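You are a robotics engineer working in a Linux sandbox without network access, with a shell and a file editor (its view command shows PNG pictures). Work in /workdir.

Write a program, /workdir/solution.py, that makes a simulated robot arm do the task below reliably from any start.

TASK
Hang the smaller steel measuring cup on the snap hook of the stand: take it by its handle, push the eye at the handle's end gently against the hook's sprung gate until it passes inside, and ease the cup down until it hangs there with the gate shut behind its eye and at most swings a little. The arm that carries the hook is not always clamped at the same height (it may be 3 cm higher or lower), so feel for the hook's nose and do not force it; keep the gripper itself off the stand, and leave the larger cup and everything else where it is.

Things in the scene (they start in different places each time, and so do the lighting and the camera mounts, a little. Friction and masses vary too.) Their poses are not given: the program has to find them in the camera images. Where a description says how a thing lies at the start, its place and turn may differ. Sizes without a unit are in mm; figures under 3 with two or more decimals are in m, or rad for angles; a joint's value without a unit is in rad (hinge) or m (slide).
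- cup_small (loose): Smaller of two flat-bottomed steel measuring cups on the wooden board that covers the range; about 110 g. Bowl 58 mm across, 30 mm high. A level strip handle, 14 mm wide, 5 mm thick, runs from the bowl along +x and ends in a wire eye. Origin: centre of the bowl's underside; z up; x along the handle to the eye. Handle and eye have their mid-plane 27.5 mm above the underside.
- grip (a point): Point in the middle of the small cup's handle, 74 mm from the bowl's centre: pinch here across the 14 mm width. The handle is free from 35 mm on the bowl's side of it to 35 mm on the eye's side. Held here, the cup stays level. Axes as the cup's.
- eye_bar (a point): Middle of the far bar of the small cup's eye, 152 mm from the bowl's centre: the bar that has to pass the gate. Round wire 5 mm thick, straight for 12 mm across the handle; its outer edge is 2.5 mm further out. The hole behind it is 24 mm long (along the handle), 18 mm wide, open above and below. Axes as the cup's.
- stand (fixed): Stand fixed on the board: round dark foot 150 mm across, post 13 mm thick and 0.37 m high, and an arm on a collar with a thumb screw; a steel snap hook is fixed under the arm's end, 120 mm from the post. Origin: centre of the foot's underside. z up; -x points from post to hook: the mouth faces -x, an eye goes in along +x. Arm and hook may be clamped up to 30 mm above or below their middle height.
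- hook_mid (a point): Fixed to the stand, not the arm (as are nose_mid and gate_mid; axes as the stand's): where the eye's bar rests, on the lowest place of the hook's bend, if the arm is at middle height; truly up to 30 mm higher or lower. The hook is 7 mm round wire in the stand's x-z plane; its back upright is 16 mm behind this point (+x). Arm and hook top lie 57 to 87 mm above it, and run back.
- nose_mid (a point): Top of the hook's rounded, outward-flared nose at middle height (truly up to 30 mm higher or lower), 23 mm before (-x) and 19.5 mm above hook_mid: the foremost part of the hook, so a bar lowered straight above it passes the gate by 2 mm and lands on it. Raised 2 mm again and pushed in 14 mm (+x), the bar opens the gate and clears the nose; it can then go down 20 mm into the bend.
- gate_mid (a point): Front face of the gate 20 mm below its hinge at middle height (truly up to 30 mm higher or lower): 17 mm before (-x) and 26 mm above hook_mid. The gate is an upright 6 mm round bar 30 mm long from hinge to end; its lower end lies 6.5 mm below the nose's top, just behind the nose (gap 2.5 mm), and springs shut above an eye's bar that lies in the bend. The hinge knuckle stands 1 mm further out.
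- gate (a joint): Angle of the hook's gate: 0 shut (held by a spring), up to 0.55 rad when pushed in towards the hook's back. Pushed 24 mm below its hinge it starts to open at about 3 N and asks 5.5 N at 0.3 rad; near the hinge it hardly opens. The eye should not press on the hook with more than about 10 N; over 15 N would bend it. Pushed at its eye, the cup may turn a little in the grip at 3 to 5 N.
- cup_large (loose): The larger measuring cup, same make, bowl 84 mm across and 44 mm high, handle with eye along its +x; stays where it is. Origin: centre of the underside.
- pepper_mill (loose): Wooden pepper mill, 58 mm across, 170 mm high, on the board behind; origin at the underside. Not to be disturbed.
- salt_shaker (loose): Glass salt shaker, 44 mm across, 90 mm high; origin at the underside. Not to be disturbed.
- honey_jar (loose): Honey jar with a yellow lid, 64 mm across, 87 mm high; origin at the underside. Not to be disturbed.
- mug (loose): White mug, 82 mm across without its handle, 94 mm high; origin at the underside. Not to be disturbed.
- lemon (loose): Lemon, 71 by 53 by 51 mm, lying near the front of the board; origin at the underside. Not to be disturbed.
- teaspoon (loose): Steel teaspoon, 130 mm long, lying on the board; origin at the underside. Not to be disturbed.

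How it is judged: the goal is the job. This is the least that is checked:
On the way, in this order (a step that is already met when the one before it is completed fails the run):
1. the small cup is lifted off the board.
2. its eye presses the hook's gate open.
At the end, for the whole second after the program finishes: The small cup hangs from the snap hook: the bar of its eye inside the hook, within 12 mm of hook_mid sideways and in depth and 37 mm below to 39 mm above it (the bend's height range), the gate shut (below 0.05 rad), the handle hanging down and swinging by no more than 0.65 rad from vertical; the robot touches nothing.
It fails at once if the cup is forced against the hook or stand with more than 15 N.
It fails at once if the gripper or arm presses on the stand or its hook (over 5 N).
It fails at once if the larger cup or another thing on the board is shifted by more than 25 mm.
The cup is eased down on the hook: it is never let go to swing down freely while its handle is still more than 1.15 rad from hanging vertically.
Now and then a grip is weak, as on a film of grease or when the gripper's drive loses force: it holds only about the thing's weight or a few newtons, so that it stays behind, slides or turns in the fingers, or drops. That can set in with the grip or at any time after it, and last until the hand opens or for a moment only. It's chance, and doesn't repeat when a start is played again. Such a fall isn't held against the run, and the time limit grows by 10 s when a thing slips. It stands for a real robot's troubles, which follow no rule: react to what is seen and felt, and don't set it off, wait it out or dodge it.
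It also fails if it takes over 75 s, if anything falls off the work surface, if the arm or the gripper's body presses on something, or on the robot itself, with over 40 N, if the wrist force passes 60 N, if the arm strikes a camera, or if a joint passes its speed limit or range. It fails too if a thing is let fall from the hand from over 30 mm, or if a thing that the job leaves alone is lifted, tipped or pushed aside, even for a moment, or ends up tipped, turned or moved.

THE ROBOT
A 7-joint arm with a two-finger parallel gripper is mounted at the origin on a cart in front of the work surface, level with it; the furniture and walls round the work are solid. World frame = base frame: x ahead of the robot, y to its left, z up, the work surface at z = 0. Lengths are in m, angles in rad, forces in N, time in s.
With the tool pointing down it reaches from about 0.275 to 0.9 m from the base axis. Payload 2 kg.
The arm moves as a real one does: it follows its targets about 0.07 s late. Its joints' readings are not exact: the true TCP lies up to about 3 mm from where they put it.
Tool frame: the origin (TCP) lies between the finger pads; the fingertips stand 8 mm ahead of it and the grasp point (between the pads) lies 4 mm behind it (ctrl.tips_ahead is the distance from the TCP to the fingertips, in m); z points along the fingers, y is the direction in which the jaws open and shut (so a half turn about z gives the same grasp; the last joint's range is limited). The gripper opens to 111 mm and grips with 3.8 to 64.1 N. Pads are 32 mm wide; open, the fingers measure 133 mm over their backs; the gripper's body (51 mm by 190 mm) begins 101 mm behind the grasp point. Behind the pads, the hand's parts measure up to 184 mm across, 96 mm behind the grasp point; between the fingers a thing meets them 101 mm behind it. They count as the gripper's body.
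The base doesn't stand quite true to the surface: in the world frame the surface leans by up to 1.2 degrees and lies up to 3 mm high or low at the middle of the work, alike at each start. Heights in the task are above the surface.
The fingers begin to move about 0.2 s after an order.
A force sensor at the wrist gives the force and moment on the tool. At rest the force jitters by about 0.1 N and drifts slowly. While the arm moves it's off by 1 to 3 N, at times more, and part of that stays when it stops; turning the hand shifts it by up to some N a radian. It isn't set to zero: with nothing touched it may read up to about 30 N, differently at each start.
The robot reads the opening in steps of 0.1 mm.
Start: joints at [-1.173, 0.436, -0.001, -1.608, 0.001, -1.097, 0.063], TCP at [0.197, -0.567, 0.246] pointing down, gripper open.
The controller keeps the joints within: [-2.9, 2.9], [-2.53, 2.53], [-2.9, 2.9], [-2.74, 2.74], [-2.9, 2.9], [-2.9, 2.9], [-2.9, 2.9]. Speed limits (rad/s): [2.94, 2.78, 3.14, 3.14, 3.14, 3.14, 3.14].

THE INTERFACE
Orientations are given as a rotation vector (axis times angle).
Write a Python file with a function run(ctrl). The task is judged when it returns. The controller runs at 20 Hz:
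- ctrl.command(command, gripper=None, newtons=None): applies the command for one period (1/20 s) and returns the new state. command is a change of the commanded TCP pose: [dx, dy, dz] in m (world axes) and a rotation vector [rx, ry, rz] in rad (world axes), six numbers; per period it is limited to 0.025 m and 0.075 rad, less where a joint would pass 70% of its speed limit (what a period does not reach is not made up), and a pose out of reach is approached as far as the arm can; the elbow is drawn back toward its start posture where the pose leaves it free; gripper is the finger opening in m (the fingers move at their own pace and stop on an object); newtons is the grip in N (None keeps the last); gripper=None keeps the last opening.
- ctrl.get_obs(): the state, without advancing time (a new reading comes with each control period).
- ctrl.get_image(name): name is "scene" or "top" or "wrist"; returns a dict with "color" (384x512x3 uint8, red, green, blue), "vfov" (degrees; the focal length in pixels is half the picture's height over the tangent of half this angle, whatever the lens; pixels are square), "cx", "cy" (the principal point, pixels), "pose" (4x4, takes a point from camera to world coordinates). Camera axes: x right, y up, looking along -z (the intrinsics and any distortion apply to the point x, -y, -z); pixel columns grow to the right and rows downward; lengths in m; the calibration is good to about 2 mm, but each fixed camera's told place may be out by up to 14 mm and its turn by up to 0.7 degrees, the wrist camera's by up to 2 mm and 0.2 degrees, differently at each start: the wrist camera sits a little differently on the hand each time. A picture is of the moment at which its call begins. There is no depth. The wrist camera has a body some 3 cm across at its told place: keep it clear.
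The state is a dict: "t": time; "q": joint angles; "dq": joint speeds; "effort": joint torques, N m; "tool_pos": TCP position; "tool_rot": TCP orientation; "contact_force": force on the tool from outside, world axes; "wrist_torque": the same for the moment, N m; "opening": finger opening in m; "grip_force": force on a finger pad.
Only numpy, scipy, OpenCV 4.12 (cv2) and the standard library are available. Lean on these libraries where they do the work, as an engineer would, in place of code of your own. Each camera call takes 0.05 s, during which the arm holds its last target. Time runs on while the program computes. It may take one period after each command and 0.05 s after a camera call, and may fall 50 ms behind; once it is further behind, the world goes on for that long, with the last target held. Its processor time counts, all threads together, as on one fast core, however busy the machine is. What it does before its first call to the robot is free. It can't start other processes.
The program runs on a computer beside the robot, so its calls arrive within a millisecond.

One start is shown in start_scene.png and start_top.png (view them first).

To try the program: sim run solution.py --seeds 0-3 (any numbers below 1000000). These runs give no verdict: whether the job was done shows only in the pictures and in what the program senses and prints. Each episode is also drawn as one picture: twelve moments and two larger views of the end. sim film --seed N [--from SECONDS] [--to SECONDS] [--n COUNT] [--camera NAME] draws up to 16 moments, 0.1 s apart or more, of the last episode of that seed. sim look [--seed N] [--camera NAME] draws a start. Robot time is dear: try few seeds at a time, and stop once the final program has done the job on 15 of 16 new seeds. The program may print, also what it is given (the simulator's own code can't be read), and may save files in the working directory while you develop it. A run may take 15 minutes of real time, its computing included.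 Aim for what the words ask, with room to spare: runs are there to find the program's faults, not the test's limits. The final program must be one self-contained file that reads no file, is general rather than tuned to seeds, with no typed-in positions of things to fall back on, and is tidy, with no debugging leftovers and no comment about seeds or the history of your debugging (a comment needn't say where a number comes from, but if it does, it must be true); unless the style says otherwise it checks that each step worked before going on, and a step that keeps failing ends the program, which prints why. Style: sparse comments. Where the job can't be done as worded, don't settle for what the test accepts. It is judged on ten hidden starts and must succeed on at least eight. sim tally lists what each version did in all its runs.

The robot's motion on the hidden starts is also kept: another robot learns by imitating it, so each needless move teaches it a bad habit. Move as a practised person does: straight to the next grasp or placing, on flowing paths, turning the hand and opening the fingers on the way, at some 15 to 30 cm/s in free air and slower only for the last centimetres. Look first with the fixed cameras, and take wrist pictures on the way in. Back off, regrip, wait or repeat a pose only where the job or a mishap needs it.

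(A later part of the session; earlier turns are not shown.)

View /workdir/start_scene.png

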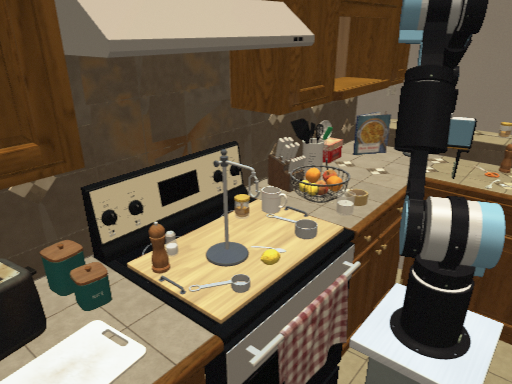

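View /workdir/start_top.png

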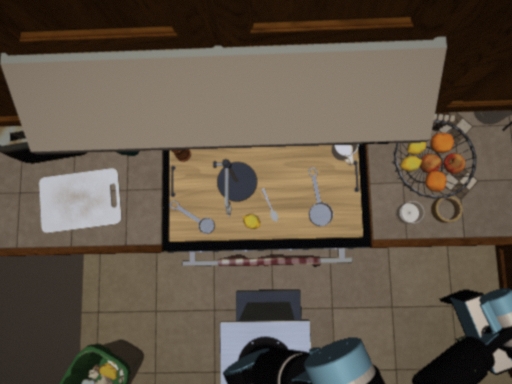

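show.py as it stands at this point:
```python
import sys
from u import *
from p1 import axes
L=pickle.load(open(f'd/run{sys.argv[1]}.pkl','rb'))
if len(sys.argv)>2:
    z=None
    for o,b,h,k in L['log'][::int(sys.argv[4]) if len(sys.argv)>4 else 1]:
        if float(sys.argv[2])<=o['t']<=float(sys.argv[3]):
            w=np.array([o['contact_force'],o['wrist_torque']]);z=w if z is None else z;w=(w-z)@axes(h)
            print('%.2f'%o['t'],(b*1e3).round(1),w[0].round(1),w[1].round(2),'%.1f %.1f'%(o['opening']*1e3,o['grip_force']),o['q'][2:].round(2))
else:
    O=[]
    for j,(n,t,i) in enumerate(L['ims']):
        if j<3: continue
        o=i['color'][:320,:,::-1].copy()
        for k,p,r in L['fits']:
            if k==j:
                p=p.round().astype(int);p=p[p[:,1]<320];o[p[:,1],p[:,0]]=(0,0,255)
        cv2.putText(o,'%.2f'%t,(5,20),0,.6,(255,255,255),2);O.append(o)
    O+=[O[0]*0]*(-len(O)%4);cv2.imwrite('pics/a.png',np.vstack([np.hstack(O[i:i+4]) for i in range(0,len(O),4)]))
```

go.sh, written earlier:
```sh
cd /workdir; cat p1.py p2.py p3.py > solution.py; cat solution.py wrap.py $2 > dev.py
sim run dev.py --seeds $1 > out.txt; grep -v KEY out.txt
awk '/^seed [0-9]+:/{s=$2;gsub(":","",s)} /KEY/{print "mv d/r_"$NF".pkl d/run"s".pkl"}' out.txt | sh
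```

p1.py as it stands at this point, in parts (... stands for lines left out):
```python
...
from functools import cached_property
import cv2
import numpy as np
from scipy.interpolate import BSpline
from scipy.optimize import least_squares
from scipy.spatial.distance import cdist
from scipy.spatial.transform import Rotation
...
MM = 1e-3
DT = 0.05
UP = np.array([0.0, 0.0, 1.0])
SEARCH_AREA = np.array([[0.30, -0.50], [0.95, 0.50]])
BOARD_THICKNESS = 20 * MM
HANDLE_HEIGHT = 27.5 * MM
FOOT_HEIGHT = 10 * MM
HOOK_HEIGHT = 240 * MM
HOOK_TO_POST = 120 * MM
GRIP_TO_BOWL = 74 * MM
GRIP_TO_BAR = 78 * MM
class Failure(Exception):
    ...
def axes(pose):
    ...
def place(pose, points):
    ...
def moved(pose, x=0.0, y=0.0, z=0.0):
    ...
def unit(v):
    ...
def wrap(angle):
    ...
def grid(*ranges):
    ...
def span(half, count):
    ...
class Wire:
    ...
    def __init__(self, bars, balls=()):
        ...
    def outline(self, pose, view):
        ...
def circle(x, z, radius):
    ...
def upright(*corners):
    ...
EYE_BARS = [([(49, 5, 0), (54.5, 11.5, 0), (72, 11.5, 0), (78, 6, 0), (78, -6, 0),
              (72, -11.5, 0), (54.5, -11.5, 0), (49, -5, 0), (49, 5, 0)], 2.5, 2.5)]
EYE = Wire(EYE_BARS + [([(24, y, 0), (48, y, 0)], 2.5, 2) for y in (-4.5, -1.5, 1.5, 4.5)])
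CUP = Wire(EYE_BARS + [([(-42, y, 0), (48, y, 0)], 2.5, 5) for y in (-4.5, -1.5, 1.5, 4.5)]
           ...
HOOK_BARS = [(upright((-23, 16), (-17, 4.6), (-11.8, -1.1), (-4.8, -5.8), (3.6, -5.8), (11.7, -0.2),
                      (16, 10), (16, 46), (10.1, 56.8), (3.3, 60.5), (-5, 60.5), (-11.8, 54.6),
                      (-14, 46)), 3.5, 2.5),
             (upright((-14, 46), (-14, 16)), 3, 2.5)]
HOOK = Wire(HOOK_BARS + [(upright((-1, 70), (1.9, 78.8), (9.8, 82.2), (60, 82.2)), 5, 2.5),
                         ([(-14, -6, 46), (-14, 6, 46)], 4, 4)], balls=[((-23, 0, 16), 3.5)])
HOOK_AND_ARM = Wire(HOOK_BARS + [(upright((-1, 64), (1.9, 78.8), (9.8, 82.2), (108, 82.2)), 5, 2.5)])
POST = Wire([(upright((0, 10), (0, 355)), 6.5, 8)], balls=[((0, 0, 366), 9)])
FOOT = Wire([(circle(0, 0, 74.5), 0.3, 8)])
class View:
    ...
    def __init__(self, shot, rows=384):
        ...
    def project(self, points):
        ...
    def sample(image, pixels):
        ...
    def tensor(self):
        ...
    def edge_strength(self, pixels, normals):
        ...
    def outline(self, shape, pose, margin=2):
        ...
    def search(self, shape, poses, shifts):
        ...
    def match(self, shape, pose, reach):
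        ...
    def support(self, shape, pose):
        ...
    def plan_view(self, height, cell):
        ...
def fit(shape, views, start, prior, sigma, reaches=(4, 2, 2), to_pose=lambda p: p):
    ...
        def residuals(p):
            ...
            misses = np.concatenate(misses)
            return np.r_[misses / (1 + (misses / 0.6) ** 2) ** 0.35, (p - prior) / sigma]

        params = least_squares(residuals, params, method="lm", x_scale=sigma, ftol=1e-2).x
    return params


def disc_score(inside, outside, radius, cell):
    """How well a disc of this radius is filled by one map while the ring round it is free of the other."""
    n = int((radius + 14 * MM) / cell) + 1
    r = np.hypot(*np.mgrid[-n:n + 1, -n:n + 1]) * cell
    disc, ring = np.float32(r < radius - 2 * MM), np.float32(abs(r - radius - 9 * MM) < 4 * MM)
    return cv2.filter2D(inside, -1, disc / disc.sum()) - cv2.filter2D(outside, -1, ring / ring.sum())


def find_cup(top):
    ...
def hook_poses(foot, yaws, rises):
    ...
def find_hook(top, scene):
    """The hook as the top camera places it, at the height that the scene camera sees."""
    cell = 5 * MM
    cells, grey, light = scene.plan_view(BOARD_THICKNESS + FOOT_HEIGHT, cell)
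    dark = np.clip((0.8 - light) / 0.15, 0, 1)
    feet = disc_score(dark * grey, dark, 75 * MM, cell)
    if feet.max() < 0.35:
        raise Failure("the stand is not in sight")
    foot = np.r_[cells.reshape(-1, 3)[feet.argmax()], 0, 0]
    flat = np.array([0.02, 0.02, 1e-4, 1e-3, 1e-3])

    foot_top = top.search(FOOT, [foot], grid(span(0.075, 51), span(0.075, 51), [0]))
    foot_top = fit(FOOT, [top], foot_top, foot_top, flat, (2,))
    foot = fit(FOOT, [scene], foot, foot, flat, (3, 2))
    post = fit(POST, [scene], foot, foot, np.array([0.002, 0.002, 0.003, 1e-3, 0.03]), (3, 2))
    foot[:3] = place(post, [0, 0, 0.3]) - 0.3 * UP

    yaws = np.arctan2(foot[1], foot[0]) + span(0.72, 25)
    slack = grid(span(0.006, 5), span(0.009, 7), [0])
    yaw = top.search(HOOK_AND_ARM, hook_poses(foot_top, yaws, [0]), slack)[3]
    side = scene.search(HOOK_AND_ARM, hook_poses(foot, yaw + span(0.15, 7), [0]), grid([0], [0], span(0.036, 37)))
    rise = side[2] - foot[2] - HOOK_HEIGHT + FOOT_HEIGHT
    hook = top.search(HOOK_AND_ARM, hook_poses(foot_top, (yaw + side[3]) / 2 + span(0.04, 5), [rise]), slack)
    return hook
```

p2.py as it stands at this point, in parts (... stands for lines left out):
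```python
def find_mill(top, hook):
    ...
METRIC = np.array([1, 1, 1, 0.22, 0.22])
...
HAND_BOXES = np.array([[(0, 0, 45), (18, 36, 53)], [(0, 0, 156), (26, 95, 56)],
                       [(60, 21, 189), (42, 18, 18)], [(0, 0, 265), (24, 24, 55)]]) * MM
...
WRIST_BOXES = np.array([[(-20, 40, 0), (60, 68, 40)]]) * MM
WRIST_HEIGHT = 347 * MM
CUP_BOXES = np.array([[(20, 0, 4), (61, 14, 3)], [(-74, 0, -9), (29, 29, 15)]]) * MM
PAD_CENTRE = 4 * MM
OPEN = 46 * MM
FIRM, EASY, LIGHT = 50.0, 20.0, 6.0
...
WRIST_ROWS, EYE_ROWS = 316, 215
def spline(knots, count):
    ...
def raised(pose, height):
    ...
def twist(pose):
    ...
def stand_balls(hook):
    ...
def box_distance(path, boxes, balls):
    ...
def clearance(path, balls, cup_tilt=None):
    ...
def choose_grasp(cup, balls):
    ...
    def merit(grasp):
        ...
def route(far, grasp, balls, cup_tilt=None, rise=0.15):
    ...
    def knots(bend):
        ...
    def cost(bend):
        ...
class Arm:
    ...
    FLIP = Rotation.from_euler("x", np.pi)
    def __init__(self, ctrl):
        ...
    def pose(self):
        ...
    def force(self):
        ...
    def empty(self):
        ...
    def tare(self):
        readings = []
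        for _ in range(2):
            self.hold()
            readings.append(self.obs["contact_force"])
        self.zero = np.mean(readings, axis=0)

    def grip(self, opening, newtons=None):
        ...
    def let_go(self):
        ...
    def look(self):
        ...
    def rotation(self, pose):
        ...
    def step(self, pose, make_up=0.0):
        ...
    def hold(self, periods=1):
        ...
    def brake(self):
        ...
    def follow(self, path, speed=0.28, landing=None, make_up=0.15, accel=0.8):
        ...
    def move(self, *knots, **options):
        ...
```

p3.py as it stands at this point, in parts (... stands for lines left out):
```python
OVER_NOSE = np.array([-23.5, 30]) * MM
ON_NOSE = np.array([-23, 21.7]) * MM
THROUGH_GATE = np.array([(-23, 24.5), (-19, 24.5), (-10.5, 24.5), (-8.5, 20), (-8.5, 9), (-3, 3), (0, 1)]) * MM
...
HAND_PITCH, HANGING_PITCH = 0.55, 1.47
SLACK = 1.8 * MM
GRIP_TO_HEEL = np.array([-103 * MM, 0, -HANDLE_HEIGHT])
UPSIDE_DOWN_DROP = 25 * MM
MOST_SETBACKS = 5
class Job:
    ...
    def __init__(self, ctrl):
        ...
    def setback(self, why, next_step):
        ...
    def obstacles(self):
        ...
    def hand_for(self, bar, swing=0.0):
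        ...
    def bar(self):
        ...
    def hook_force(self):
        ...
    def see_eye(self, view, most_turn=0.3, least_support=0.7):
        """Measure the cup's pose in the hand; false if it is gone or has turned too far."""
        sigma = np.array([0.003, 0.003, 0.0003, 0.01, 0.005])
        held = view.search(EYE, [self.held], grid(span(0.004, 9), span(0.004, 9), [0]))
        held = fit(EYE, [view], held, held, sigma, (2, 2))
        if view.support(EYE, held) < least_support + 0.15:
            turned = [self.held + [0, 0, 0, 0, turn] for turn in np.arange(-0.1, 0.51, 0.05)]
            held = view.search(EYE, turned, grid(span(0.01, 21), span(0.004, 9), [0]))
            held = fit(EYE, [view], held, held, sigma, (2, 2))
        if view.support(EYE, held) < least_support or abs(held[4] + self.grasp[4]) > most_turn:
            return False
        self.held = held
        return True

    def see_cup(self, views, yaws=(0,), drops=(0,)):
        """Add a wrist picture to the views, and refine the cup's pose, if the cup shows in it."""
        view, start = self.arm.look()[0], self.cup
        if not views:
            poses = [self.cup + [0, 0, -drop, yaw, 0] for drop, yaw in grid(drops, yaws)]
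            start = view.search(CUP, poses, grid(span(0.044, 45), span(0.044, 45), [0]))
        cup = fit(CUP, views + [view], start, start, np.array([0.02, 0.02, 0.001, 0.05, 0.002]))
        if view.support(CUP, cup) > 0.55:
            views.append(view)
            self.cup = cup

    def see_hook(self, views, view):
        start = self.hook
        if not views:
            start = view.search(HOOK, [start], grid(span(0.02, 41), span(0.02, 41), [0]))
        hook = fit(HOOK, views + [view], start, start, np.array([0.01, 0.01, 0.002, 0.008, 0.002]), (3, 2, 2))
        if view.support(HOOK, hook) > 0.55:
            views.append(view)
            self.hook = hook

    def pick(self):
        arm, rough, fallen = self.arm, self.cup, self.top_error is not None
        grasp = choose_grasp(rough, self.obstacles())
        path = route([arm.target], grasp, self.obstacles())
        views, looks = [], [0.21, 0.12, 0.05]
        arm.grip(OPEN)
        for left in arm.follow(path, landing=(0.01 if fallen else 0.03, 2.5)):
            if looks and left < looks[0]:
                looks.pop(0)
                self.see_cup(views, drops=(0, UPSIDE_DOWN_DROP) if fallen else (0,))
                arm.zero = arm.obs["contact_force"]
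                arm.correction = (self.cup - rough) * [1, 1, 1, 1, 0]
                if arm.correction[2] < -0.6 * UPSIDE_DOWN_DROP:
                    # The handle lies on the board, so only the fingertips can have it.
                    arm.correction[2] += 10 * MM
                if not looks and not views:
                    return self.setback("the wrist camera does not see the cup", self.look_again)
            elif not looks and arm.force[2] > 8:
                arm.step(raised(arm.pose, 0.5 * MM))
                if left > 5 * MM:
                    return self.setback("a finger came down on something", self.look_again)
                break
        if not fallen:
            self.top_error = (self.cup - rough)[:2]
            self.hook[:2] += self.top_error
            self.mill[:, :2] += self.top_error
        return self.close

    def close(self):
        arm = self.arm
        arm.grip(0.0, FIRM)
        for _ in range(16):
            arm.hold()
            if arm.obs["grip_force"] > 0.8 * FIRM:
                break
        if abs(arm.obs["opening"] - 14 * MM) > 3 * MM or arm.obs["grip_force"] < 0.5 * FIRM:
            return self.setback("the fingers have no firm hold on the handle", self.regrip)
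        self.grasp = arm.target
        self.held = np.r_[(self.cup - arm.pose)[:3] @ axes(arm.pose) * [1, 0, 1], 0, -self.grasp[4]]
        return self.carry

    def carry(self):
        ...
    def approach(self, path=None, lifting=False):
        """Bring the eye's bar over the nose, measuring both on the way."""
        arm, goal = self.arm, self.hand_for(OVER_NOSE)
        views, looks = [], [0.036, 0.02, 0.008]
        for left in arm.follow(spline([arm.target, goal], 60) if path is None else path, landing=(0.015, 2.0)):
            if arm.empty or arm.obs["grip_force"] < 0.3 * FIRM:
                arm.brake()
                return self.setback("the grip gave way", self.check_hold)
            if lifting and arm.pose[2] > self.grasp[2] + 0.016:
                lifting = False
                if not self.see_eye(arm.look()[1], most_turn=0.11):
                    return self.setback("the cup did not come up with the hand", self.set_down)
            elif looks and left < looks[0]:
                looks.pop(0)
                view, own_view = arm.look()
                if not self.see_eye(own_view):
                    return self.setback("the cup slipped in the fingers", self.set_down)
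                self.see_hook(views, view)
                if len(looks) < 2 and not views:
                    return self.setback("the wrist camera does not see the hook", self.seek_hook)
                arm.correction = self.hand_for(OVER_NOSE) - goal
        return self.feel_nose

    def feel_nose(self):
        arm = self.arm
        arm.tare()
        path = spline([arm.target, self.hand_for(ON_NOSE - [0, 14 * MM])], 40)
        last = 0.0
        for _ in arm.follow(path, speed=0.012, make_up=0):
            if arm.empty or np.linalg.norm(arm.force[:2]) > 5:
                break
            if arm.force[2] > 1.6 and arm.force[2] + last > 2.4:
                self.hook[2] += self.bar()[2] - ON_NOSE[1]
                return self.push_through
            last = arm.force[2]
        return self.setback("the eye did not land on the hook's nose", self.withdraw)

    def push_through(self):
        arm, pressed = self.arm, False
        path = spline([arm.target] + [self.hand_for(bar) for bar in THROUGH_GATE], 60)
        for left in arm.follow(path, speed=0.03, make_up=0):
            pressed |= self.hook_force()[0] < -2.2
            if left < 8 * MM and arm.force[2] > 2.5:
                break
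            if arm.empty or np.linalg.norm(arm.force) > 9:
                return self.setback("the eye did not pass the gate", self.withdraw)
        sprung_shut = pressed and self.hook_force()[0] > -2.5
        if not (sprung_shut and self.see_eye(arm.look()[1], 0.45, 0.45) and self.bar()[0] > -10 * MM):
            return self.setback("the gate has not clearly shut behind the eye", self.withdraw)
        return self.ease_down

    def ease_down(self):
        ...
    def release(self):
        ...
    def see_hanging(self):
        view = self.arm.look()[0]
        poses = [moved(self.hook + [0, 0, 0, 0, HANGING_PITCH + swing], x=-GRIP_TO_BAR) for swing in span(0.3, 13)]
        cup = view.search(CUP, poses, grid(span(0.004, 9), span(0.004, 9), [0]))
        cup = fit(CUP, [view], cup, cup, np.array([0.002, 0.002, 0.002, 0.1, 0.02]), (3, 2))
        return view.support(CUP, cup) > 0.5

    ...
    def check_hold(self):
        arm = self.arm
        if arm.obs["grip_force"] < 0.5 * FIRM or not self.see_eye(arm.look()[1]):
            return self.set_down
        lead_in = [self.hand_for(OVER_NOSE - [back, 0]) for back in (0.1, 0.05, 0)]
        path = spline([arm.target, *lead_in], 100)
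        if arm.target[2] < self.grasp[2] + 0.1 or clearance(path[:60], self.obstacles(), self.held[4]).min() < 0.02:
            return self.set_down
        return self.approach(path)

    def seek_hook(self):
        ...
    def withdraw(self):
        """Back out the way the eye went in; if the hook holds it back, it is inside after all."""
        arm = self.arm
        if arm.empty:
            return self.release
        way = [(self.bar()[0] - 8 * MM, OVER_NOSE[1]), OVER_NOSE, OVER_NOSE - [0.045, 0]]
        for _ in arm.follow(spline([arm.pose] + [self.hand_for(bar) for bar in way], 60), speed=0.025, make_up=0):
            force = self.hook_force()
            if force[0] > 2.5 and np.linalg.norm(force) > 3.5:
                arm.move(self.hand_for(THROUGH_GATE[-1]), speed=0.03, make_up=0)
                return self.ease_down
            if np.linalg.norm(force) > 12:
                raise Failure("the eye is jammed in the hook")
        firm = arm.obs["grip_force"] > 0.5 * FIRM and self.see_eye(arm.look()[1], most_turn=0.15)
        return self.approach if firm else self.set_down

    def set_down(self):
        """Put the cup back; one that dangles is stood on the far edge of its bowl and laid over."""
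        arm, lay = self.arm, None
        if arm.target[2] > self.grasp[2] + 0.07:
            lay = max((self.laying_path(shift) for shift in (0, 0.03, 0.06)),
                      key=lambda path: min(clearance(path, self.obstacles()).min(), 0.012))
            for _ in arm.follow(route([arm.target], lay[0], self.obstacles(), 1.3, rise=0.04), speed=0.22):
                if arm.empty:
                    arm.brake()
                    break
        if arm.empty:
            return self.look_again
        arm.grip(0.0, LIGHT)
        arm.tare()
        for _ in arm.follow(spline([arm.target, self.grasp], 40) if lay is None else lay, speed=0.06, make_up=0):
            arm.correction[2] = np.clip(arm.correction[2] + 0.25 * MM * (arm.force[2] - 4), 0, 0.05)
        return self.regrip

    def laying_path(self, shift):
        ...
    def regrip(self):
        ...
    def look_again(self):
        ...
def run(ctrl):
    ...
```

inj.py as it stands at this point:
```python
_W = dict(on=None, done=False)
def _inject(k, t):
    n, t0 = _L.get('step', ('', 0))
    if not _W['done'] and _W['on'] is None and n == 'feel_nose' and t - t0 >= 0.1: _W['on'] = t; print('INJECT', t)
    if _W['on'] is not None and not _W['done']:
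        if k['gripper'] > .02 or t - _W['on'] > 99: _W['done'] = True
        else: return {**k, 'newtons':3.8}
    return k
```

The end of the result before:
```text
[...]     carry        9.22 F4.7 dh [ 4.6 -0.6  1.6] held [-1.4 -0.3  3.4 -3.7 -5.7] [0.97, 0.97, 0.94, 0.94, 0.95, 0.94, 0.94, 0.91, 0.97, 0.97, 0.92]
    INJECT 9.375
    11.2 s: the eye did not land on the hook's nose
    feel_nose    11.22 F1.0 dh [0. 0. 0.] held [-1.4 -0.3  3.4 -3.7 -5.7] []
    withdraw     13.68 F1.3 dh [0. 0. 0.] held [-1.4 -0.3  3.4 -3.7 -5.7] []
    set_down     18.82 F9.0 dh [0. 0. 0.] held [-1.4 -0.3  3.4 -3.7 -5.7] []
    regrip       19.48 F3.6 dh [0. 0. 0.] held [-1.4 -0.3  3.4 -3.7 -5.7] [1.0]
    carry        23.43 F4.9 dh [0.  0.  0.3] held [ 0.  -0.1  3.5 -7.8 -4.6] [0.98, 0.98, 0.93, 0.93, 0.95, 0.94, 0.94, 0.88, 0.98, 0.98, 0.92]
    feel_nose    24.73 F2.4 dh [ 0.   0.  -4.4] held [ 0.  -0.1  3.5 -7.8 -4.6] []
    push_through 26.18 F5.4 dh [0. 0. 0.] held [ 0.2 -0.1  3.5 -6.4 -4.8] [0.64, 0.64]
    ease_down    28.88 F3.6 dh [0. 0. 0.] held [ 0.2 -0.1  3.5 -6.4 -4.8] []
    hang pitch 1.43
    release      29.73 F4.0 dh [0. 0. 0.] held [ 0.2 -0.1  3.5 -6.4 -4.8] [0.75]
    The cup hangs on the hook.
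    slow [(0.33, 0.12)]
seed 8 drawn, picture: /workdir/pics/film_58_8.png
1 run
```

```bash
cd /workdir; python3 show.py 8; python3 show.py 8 16 19.5 2
```

View /workdir/pics/film_57_6.png

View /workdir/pics/a.png

```text
16.07 [ -27.4  291.4 -121. ] [0. 0. 0.] [0. 0. 0.] 13.9 4.0 [ 0.07 -1.93 -0.04 -0.81 -0.57]
16.18 [ -28.1  291.3 -125.8] [ 0.2  0.3 -0.1] [-0.01  0.01 -0.  ] 13.9 4.0 [ 0.07 -1.93 -0.04 -0.8  -0.57]
16.27 [ -28.1  291.5 -131.5] [0.1 0.4 0. ] [-0.   -0.01  0.01] 13.9 4.0 [ 0.06 -1.93 -0.04 -0.79 -0.57]
16.38 [ -28.1  291.9 -138.1] [ 0.5  0.5 -0. ] [-0.01  0.    0.01] 13.9 4.0 [ 0.06 -1.94 -0.03 -0.78 -0.57]
16.48 [ -27.6  292.5 -144.4] [ 0.   1.3 -0.3] [-0.01  0.01  0.01] 13.9 4.0 [ 0.05 -1.94 -0.03 -0.76 -0.57]
16.57 [ -26.6  293.7 -150.1] [0.3 0.4 8.1] [ 0.16 -0.16  0.01] 13.9 3.8 [ 0.05 -1.94 -0.03 -0.75 -0.57]
16.68 [ -24.5  295.8 -155. ] [-0.1  1.   7.5] [ 0.21 -0.08  0.  ] 13.9 3.8 [ 0.05 -1.93 -0.03 -0.75 -0.57]
16.77 [ -20.9  299.7 -157.4] [0.1 0.5 1. ] [-0.11  0.04  0.  ] 13.9 3.8 [ 0.05 -1.92 -0.03 -0.75 -0.56]
16.88 [ -17.7  304.1 -157.8] [ 0.2  0.3 -0.3] [0.   0.02 0.01] 13.9 3.8 [ 0.04 -1.91 -0.03 -0.76 -0.56]
16.98 [ -13.3  308.7 -157.4] [0.3 0.4 0.4] [ 0.   -0.01  0.01] 13.9 3.8 [ 0.04 -1.9  -0.03 -0.76 -0.55]
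17.07 [  -8.8  313.2 -158.5] [0.9 1.9 7.8] [ 0.32 -0.07 -0.01] 13.9 3.8 [ 0.04 -1.88 -0.03 -0.76 -0.55]
17.18 [  -4.3  317.7 -160.8] [1.4 2.2 7. ] [ 0.27 -0.14  0.01] 13.9 3.8 [ 0.04 -1.87 -0.03 -0.76 -0.54]
17.27 [  -0.5  321.9 -163.2] [0.9 1.  4.8] [ 0.13 -0.14  0.  ] 13.9 3.8 [ 0.04 -1.86 -0.03 -0.76 -0.54]
17.38 [   2.5  325.6 -164.9] [0.7 0.8 2.6] [-0.04 -0.07  0.01] 13.9 3.8 [ 0.04 -1.85 -0.03 -0.77 -0.53]
17.48 [   5.4  329.1 -166.7] [ 0.  -0.9  1.5] [-0.09 -0.06  0.02] 13.9 3.8 [ 0.04 -1.84 -0.03 -0.77 -0.53]
17.57 [   8.8  332.8 -168.9] [-0.1  0.4  2.9] [ 0.01 -0.12  0.02] 13.9 3.8 [ 0.04 -1.84 -0.03 -0.77 -0.53]
17.68 [  12.   336.6 -172.2] [0.1 1.1 3. ] [ 0.06 -0.08  0.01] 13.9 3.8 [ 0.03 -1.83 -0.03 -0.77 -0.52]
17.77 [  15.2  340.3 -176.2] [1.  1.1 2.4] [ 0.04 -0.04  0.01] 13.9 3.8 [ 0.03 -1.82 -0.03 -0.76 -0.52]
17.88 [  18.2  343.6 -180.5] [0.1 1.7 1.4] [ 0.04 -0.04  0.  ] 13.9 3.8 [ 0.03 -1.81 -0.03 -0.76 -0.51]
17.98 [  21.2  346.8 -185. ] [0.5 0.3 1.6] [ 0.04 -0.03  0.  ] 13.9 3.8 [ 0.03 -1.81 -0.03 -0.75 -0.51]
18.07 [  24.   349.8 -189.8] [0.7 0.8 2. ] [ 0.03 -0.04  0.01] 13.9 3.8 [ 0.03 -1.8  -0.03 -0.75 -0.51]
18.18 [  26.5  352.6 -195. ] [0.6 0.8 2.6] [ 0.02 -0.03 -0.  ] 13.9 3.8 [ 0.03 -1.79 -0.03 -0.74 -0.5 ]
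18.27 [  28.9  355.2 -200.5] [0.8 0.7 1.8] [ 0.02 -0.03  0.  ] 13.9 3.8 [ 0.03 -1.79 -0.02 -0.73 -0.5 ]
18.38 [  31.1  357.6 -206.1] [0.3 0.8 2.2] [ 0.02 -0.02  0.01] 13.9 3.8 [ 0.03 -1.79 -0.02 -0.73 -0.5 ]
18.48 [  33.1  359.8 -211.9] [-0.1 -0.   1.4] [ 0.02 -0.03  0.01] 13.9 3.8 [ 0.03 -1.78 -0.02 -0.72 -0.5 ]
18.57 [  34.9  361.7 -217.9] [0.9 0.4 2. ] [ 0.   -0.03  0.01] 13.9 3.8 [ 0.03 -1.78 -0.02 -0.71 -0.5 ]
18.68 [  36.5  363.5 -223.9] [0.9 0.7 1.1] [-0.   -0.03  0.01] 13.9 3.8 [ 0.02 -1.78 -0.02 -0.7  -0.49]
18.77 [  37.8  365.  -229.9] [ 0.9 -0.   1.3] [-0.02 -0.05  0.02] 13.9 3.8 [ 0.02 -1.77 -0.02 -0.69 -0.49]
18.88 [  38.6  366.1 -234.7] [0.6 0.8 2.7] [ 0.08 -0.06  0.  ] 13.9 3.8 [ 0.02 -1.77 -0.02 -0.69 -0.49]
18.98 [  39.3  366.8 -236.6] [-0.   0.6  2.4] [ 0.06 -0.03 -0.  ] 13.9 3.8 [ 0.02 -1.77 -0.02 -0.69 -0.49]
19.07 [  39.3  366.7 -236.6] [0.  0.4 1.6] [ 0.01 -0.02  0.01] 20.3 0.0 [ 0.02 -1.77 -0.02 -0.69 -0.49]
19.18 [  39.2  366.4 -236.5] [-0.   0.4  1.3] [ 0.01 -0.01  0.01] 41.0 0.0 [ 0.02 -1.77 -0.02 -0.69 -0.5 ]
19.27 [  39.3  366.5 -236.2] [0.2 0.4 1.2] [ 0.   -0.01  0.  ] 45.4 0.0 [ 0.02 -1.77 -0.02 -0.69 -0.5 ]
19.43 [  39.6  366.7 -235.8] [-0.6  0.4  1.7] [-0.02  0.03  0.01] 46.0 0.0 [ 0.02 -1.77 -0.02 -0.69 -0.49]
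```

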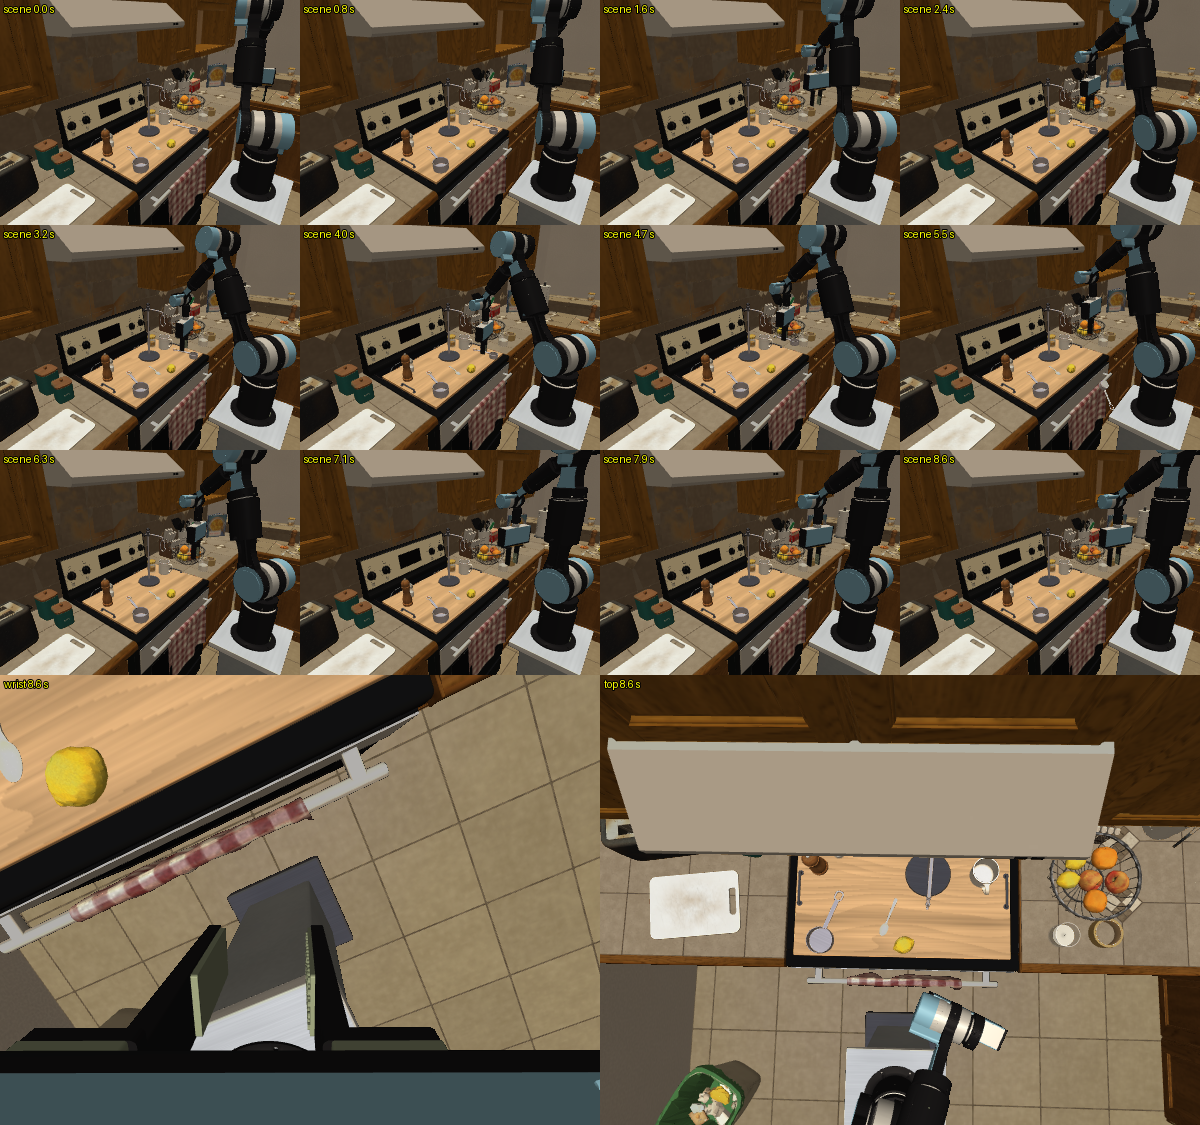

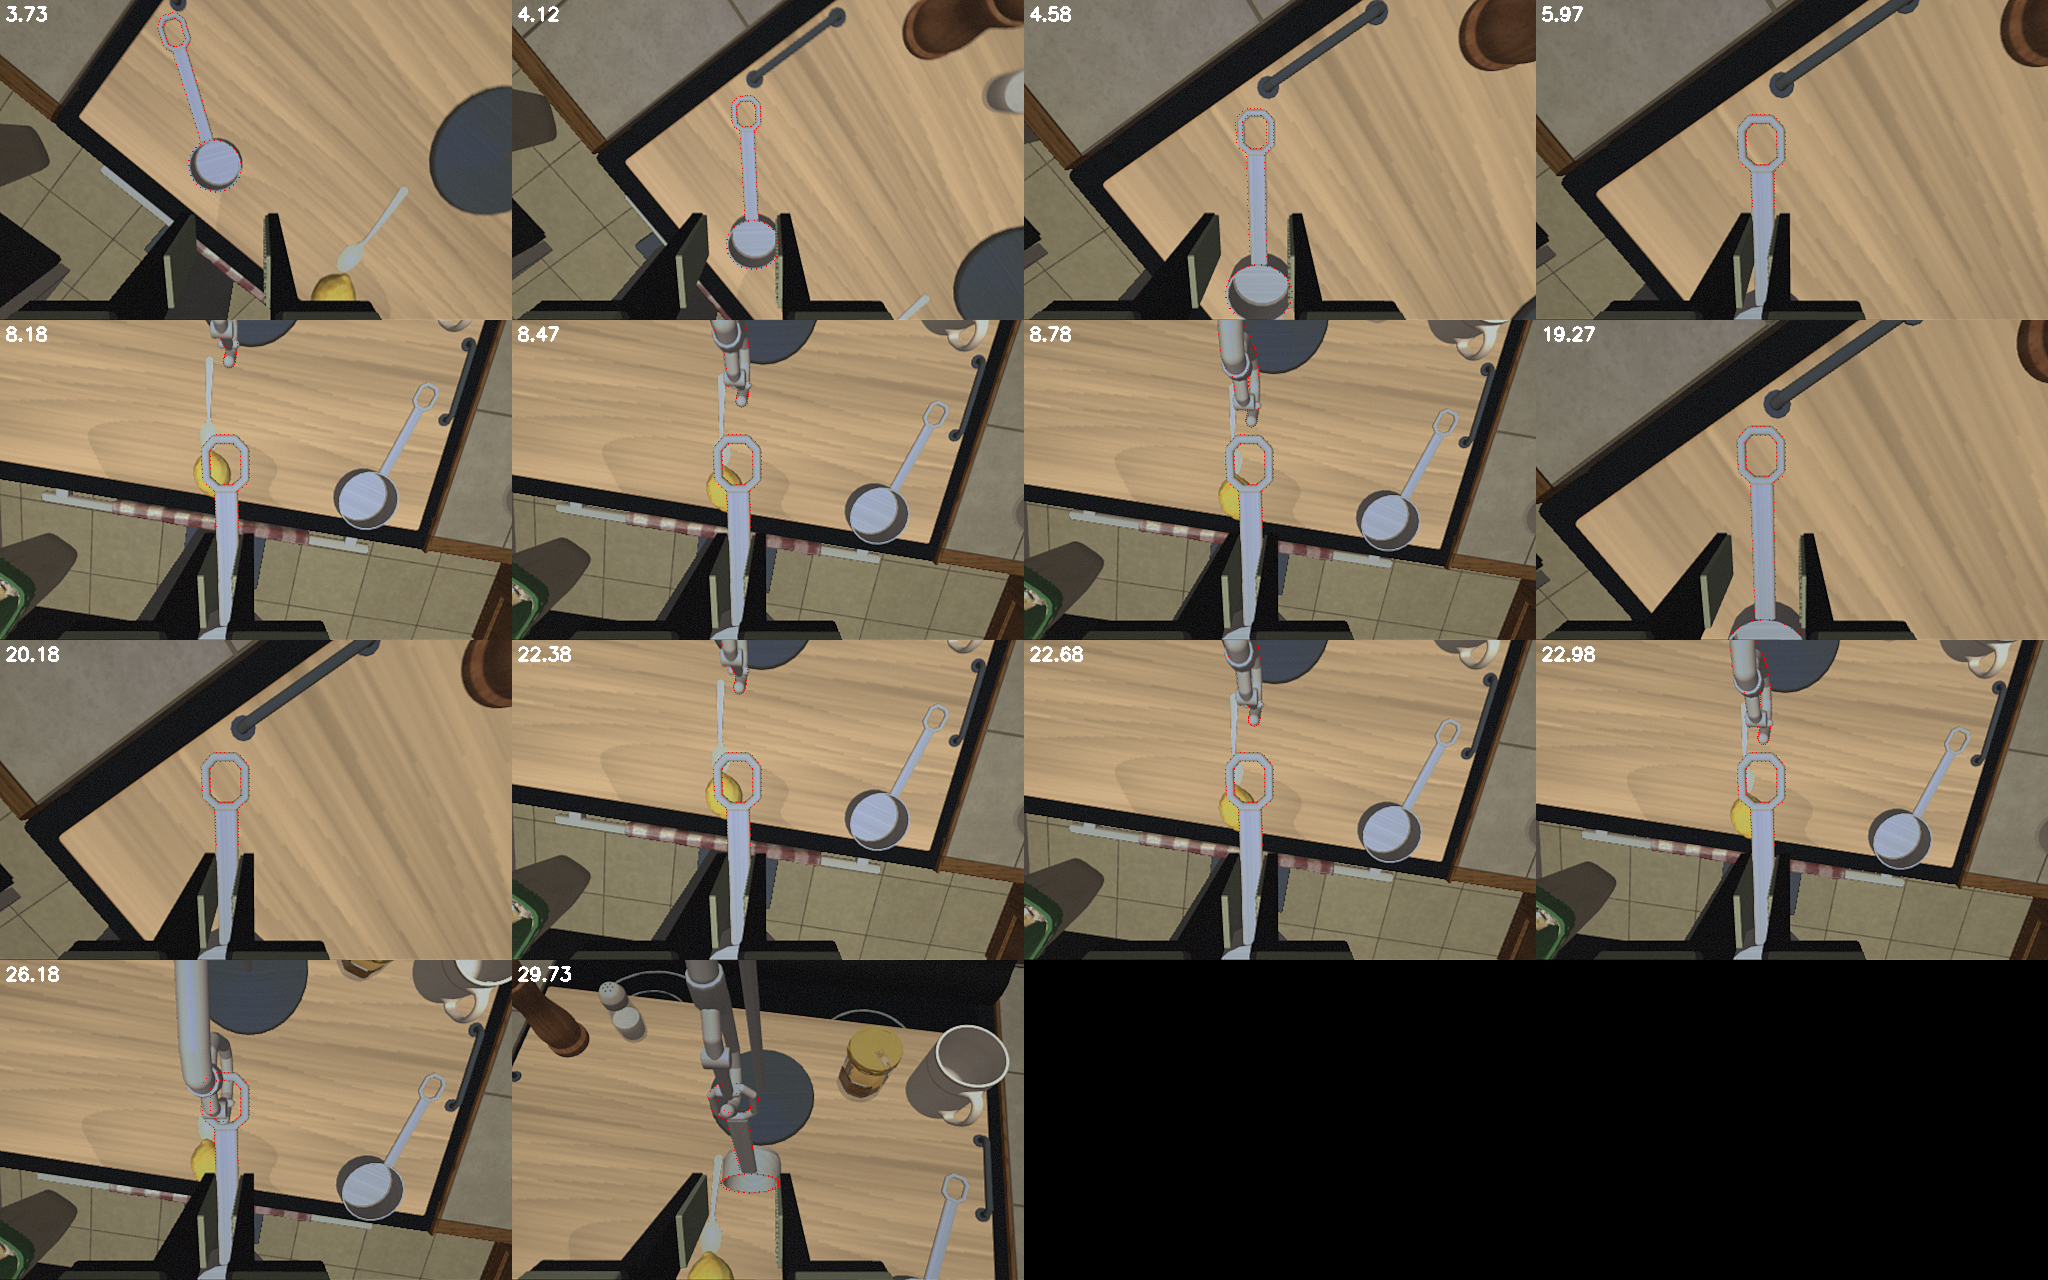

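```bash
cd /workdir; python3 - <<'E'
s=open('p1.py').read()
a=s.index('def fit(');b=s.index('def disc_score')
s=s[:a]+'''def fit(shape, views, start, sigma, reaches):
    """Refine a pose so that the shape's outline lies on the edges in all views."""
    pose, sigma = start, np.array(sigma)
    for reach in reaches:
        matches = [(view, *view.match(shape, pose, reach)) for view in views]

        def residuals(trial):
            misses = np.concatenate([((view.project(place(trial, points)) - edges) * normals).sum(1)[found]
                                     for view, points, normals, edges, found in matches])
            return np.r_[misses / (1 + (misses / 0.6) ** 2) ** 0.35, (trial - start) / sigma]

        pose = least_squares(residuals, pose, method="lm", x_scale=sigma, ftol=1e-2).x
    return pose


'''+s[b:]
s=s.replace("    flat = np.array([0.02, 0.02, 1e-4, 1e-3, 1e-3])\n","").replace("foot_top, foot_top, flat","foot_top, SLIDE_ONLY").replace("foot, foot, flat","foot, SLIDE_ONLY").replace("foot, foot, np.array([0.002, 0.002, 0.003, 1e-3, 0.03])","foot, (0.002, 0.002, 0.003, 1e-3, 0.03)")
s=s.replace("# Vision\n","# Vision\n\nSLIDE_ONLY = (0.02, 0.02, 1e-4, 1e-3, 1e-3)\n\n")
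open('p1.py','w').write(s)
s=open('p2.py').read()
s=s.replace('''        self.zero = np.mean(readings, axis=0)
''','''        self.zero = np.mean(readings, axis=0)
''').replace('''    def tare(''','''    @property
    def loose(self):
        return self.empty or self.obs["grip_force"] < 0.4 * FIRM

    def tare(''')
open('p2.py','w').write(s)
s=open('p3.py').read()
s=s.replace("np.array([0.003, 0.003, 0.0003, 0.01, 0.005])","(0.003, 0.003, 0.0003, 0.01, 0.005)").replace("held, held, sigma","held, sigma")
s=s.replace("start, start, np.array([0.02, 0.02, 0.001, 0.05, 0.002]))","start, (0.02, 0.02, 0.001, 0.05, 0.002), (4, 2, 2))\n        cup = fit(CUP, [view], cup, SLIDE_ONLY, (3,))")
s=s.replace("start, start, np.array([0.01, 0.01, 0.002, 0.008, 0.002]), (3, 2, 2))","start, (0.01, 0.01, 0.002, 0.008, 0.002), (3, 2, 2))\n        hook = fit(HOOK, [view], hook, SLIDE_ONLY, (2,))").replace("view.support(HOOK, hook) > 0.55","view.support(HOOK, hook) > 0.5").replace("grid(span(0.02, 41), span(0.02, 41), [0])","grid(span(0.018, 37), span(0.018, 37), [0])")
s=s.replace("cup, cup, np.array([0.002, 0.002, 0.002, 0.1, 0.02])","cup, (0.002, 0.002, 0.002, 0.1, 0.02)")
s=s.replace('or arm.obs["grip_force"] < 0.5 * FIRM:','or arm.loose:').replace('arm.empty or arm.obs["grip_force"] < 0.3 * FIRM','arm.loose').replace('arm.obs["grip_force"] < 0.5 * FIRM or','arm.loose or').replace('arm.obs["grip_force"] > 0.5 * FIRM and','not arm.loose and')
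s=s.replace('''        last = 0.0
''','''        free_moment = arm.obs["wrist_torque"]
''').replace('''            if arm.empty or np.linalg.norm(arm.force[:2]) > 5:''','''            if arm.loose or np.linalg.norm(arm.force) > 7:''').replace('''            if arm.force[2] > 1.6 and arm.force[2] + last > 2.4:''','''            lever = (free_moment - arm.obs["wrist_torque"]) @ axes(self.hook)[:, 1]
            if arm.force[2] > (1.5 if lever > 0.06 else 3.5):''').replace("            last = arm.force[2]\n","").replace("np.linalg.norm(arm.force) > 9","np.linalg.norm(arm.force) > 8.5").replace("arm.force[2] > 8:","arm.force[2] > 9:")
s=s.replace("if arm.target[2] > self.grasp[2] + 0.07:","if not arm.empty and arm.target[2] > self.grasp[2] + 0.07:")
open('p3.py','w').write(s)
E
. ./inj.sh
inj carry 0.5 0.3 "'gripper':.019"; bash go.sh 0,7 inj.py
inj push_through 0.45 99 "'newtons':3.8"; bash go.sh 9 inj.py
inj ease_down 0.5 0.6 "'gripper':.019"; bash go.sh 12 inj.py
```

```text
seed 0: ran (26.82 s, 0.12 s of it while the program computed)
  peaks (forces smoothed over 0.04 s; joint_speed as a share of its limit): {'wrist_N': 5.57, 'joint_speed': 0.39}
  printed:
    pick         6.38 F11.6 dh [-6.5  1.6  0. ] held None [0.83, 0.98, 0.99]
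    INJECT 7.275
    7.7 s: the grip gave way
    carry        7.67 F3.1 dh [0. 0. 0.] held [ 0.2 -1.4  3.7 -3.1  0.4] [1.0, 1.0]
    check_hold   7.67 F0.0 dh [0. 0. 0.] held [ 0.2 -1.4  3.7 -3.1  0.4] []
    set_down     8.12 F3.0 dh [0. 0. 0.] held [ 0.2 -1.4  3.7 -3.1  0.4] []
    look_again   11.03 F9.5 dh [0. 0. 0.] held [ 0.2 -1.4  3.7 -3.1  0.4] []
    pick         14.62 F8.9 dh [0. 0. 0.] held [ 0.2 -1.4  3.7 -3.1  0.4] [0.98, 0.97, 0.94]
    carry        19.23 F11.3 dh [-0.9 -0.7  0.6] held [-0.5 -1.4  4.2 -2.   1.4] [1.0, 1.0, 1.0, 1.0, 0.88, 1.0, 1.0, 0.86, 1.0, 1.0, 0.89]
    feel_nose    20.57 F4.4 dh [ 0.   0.  -5.4] held [-0.5 -1.4  4.2 -2.   1.4] []
    push_through 21.98 F4.9 dh [0. 0. 0.] held [-0.4 -1.4  4.2 -1.5  1.7] [0.79, 0.79]
    ease_down    24.62 F3.2 dh [0. 0. 0.] held [-0.4 -1.4  4.2 -1.5  1.7] []
    hang pitch 1.42
    release      25.48 F3.1 dh [0. 0. 0.] held [-0.4 -1.4  4.2 -1.5  1.7] [0.58]
    The cup hangs on the hook.
    slow [(0.33, 0.12)]
seed 7: ran (23.82 s, 0.12 s of it while the program computed)
  peaks (forces smoothed over 0.04 s; joint_speed as a share of its limit): {'wrist_N': 5.77, 'joint_speed': 0.35}
  printed:
    pick         3.73 F3.7 dh [-0.3  6.1  0. ] held None [0.98, 0.99, 0.95]
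    INJECT 4.625
    5.0 s: the grip gave way
    carry        5.03 F3.4 dh [0. 0. 0.] held [-0.  -0.   4.9  2.8  2.1] [0.9, 0.9]
    check_hold   5.03 F0.0 dh [0. 0. 0.] held [-0.  -0.   4.9  2.8  2.1] []
    set_down     5.47 F3.8 dh [0. 0. 0.] held [-0.  -0.   4.9  2.8  2.1] []
    look_again   8.18 F4.9 dh [0. 0. 0.] held [-0.  -0.   4.9  2.8  2.1] []
    pick         11.82 F3.7 dh [0. 0. 0.] held [-0.  -0.   4.9  2.8  2.1] [0.88, 0.99, 1.0]
    carry        16.27 F5.1 dh [ 6.9 -1.8  1.8] held [ 0.4 -0.2  5.4 -1.4  6.9] [1.0, 1.0, 1.0, 1.0, 0.97, 1.0, 1.0, 0.83, 1.0, 1.0, 0.9]
    feel_nose    17.52 F2.6 dh [ 0.   0.  -4.6] held [ 0.4 -0.2  5.4 -1.4  6.9] []
    push_through 18.93 F5.6 dh [0. 0. 0.] held [ 0.2 -0.2  5.4 -3.8  7.2] [0.82, 0.82]
    ease_down    21.62 F3.1 dh [0. 0. 0.] held [ 0.2 -0.2  5.4 -3.8  7.2] []
    hang pitch 1.41
    release      22.48 F3.0 dh [0. 0. 0.] held [ 0.2 -0.2  5.4 -3.8  7.2] [0.73]
    The cup hangs on the hook.
    slow [(0.33, 0.12)]
seed 0 drawn, picture: /workdir/pics/film_60_0.png
seed 7 drawn, picture: /workdir/pics/film_60_7.png
2 run
seed 9: ran (32.0 s, 0.2 s of it while the program computed)
  peaks (forces smoothed over 0.04 s; joint_speed as a share of its limit): {'wrist_N': 5.79, 'joint_speed': 0.42}
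  printed:
    pick         4.53 F6.1 dh [-9.4 -3.   0. ] held None [0.87, 0.95, 0.97]
    carry        8.33 F4.6 dh [ 2.9  0.1 -2. ] held [-1.  -2.   3.8  9.7  4. ] [1.0, 1.0, 1.0, 1.0, 1.0, 1.0, 1.0, 0.95, 0.99, 0.99, 0.9]
    feel_nose    9.93 F3.0 dh [ 0.   0.  -8.9] held [-1.  -2.   3.8  9.7  4. ] []
    INJECT 10.3833
    11.3 s: the gate has not clearly shut behind the eye
    push_through 11.33 F5.8 dh [0. 0. 0.] held [-1.  -2.   3.8  9.7  4. ] [0.3, 0.66]
    withdraw     14.78 F1.0 dh [0. 0. 0.] held [-1.  -2.   3.8  9.7  4. ] []
    set_down     20.33 F4.4 dh [0. 0. 0.] held [-1.  -2.   3.8  9.7  4. ] []
    regrip       21.10 F2.8 dh [0. 0. 0.] held [-1.  -2.   3.8  9.7  4. ] [1.0]
    carry        24.90 F3.7 dh [0.3 0.2 4. ] held [ 0.7 -1.8  4.1 -5.4 -2.2] [1.0, 1.0, 0.96, 0.96, 0.96, 0.99, 0.99, 0.91, 1.0, 1.0, 0.88]
    feel_nose    25.70 F2.2 dh [0.  0.  0.6] held [ 0.7 -1.8  4.1 -5.4 -2.2] []
    push_through 27.10 F5.0 dh [0. 0. 0.] held [ 0.4 -1.7  4.1 -7.5 -2.9] [0.8, 0.8]
    ease_down    29.80 F3.3 dh [0. 0. 0.] held [ 0.4 -1.7  4.1 -7.5 -2.9] []
    hang pitch 1.47
    release      30.65 F3.0 dh [0. 0. 0.] held [ 0.4 -1.7  4.1 -7.5 -2.9] [0.71]
    The cup hangs on the hook.
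    slow [(0.33, 0.13), (20.95, 0.07)]
seed 9 drawn, picture: /workdir/pics/film_61_9.png
1 run
seed 12: ran (14.12 s, 0.12 s of it while the program computed)
  peaks (forces smoothed over 0.04 s; joint_speed as a share of its limit): {'wrist_N': 5.39, 'joint_speed': 0.19}
  printed:
    pick         3.22 F3.3 dh [  3.9 -11.7   0. ] held None [0.66, 0.93, 0.94]
    carry        7.17 F3.3 dh [ 3.8  3.5 -0.5] held [ 0.5 -0.3  4.2 -4.2  4.5] [0.98, 0.98, 1.0, 1.0, 1.0, 0.99, 0.99, 0.83, 0.98, 0.98, 0.85]
    feel_nose    8.52 F3.9 dh [ 0.   0.  -5.6] held [ 0.5 -0.3  4.2 -4.2  4.5] []
    push_through 9.92 F4.9 dh [0. 0. 0.] held [ 0.5 -0.2  4.2 -5.6  4.8] [0.81, 0.81]
    INJECT 10.4167
    The handle slid out of the fingers on the way down.
    ease_down    11.42 F3.4 dh [0. 0. 0.] held [ 0.5 -0.2  4.2 -5.6  4.8] []
    hang pitch 1.67
    hang pitch 1.76
    hang pitch 1.77
    hang pitch 1.77
    release      12.77 F2.8 dh [0. 0. 0.] held [ 0.5 -0.2  4.2 -5.6  4.8] [0.43, 0.44, 0.43, 0.52]
    The cup hangs on the hook.
    slow [(0.32, 0.12)]
seed 12 drawn, picture: /workdir/pics/film_62_12.png
1 run
```

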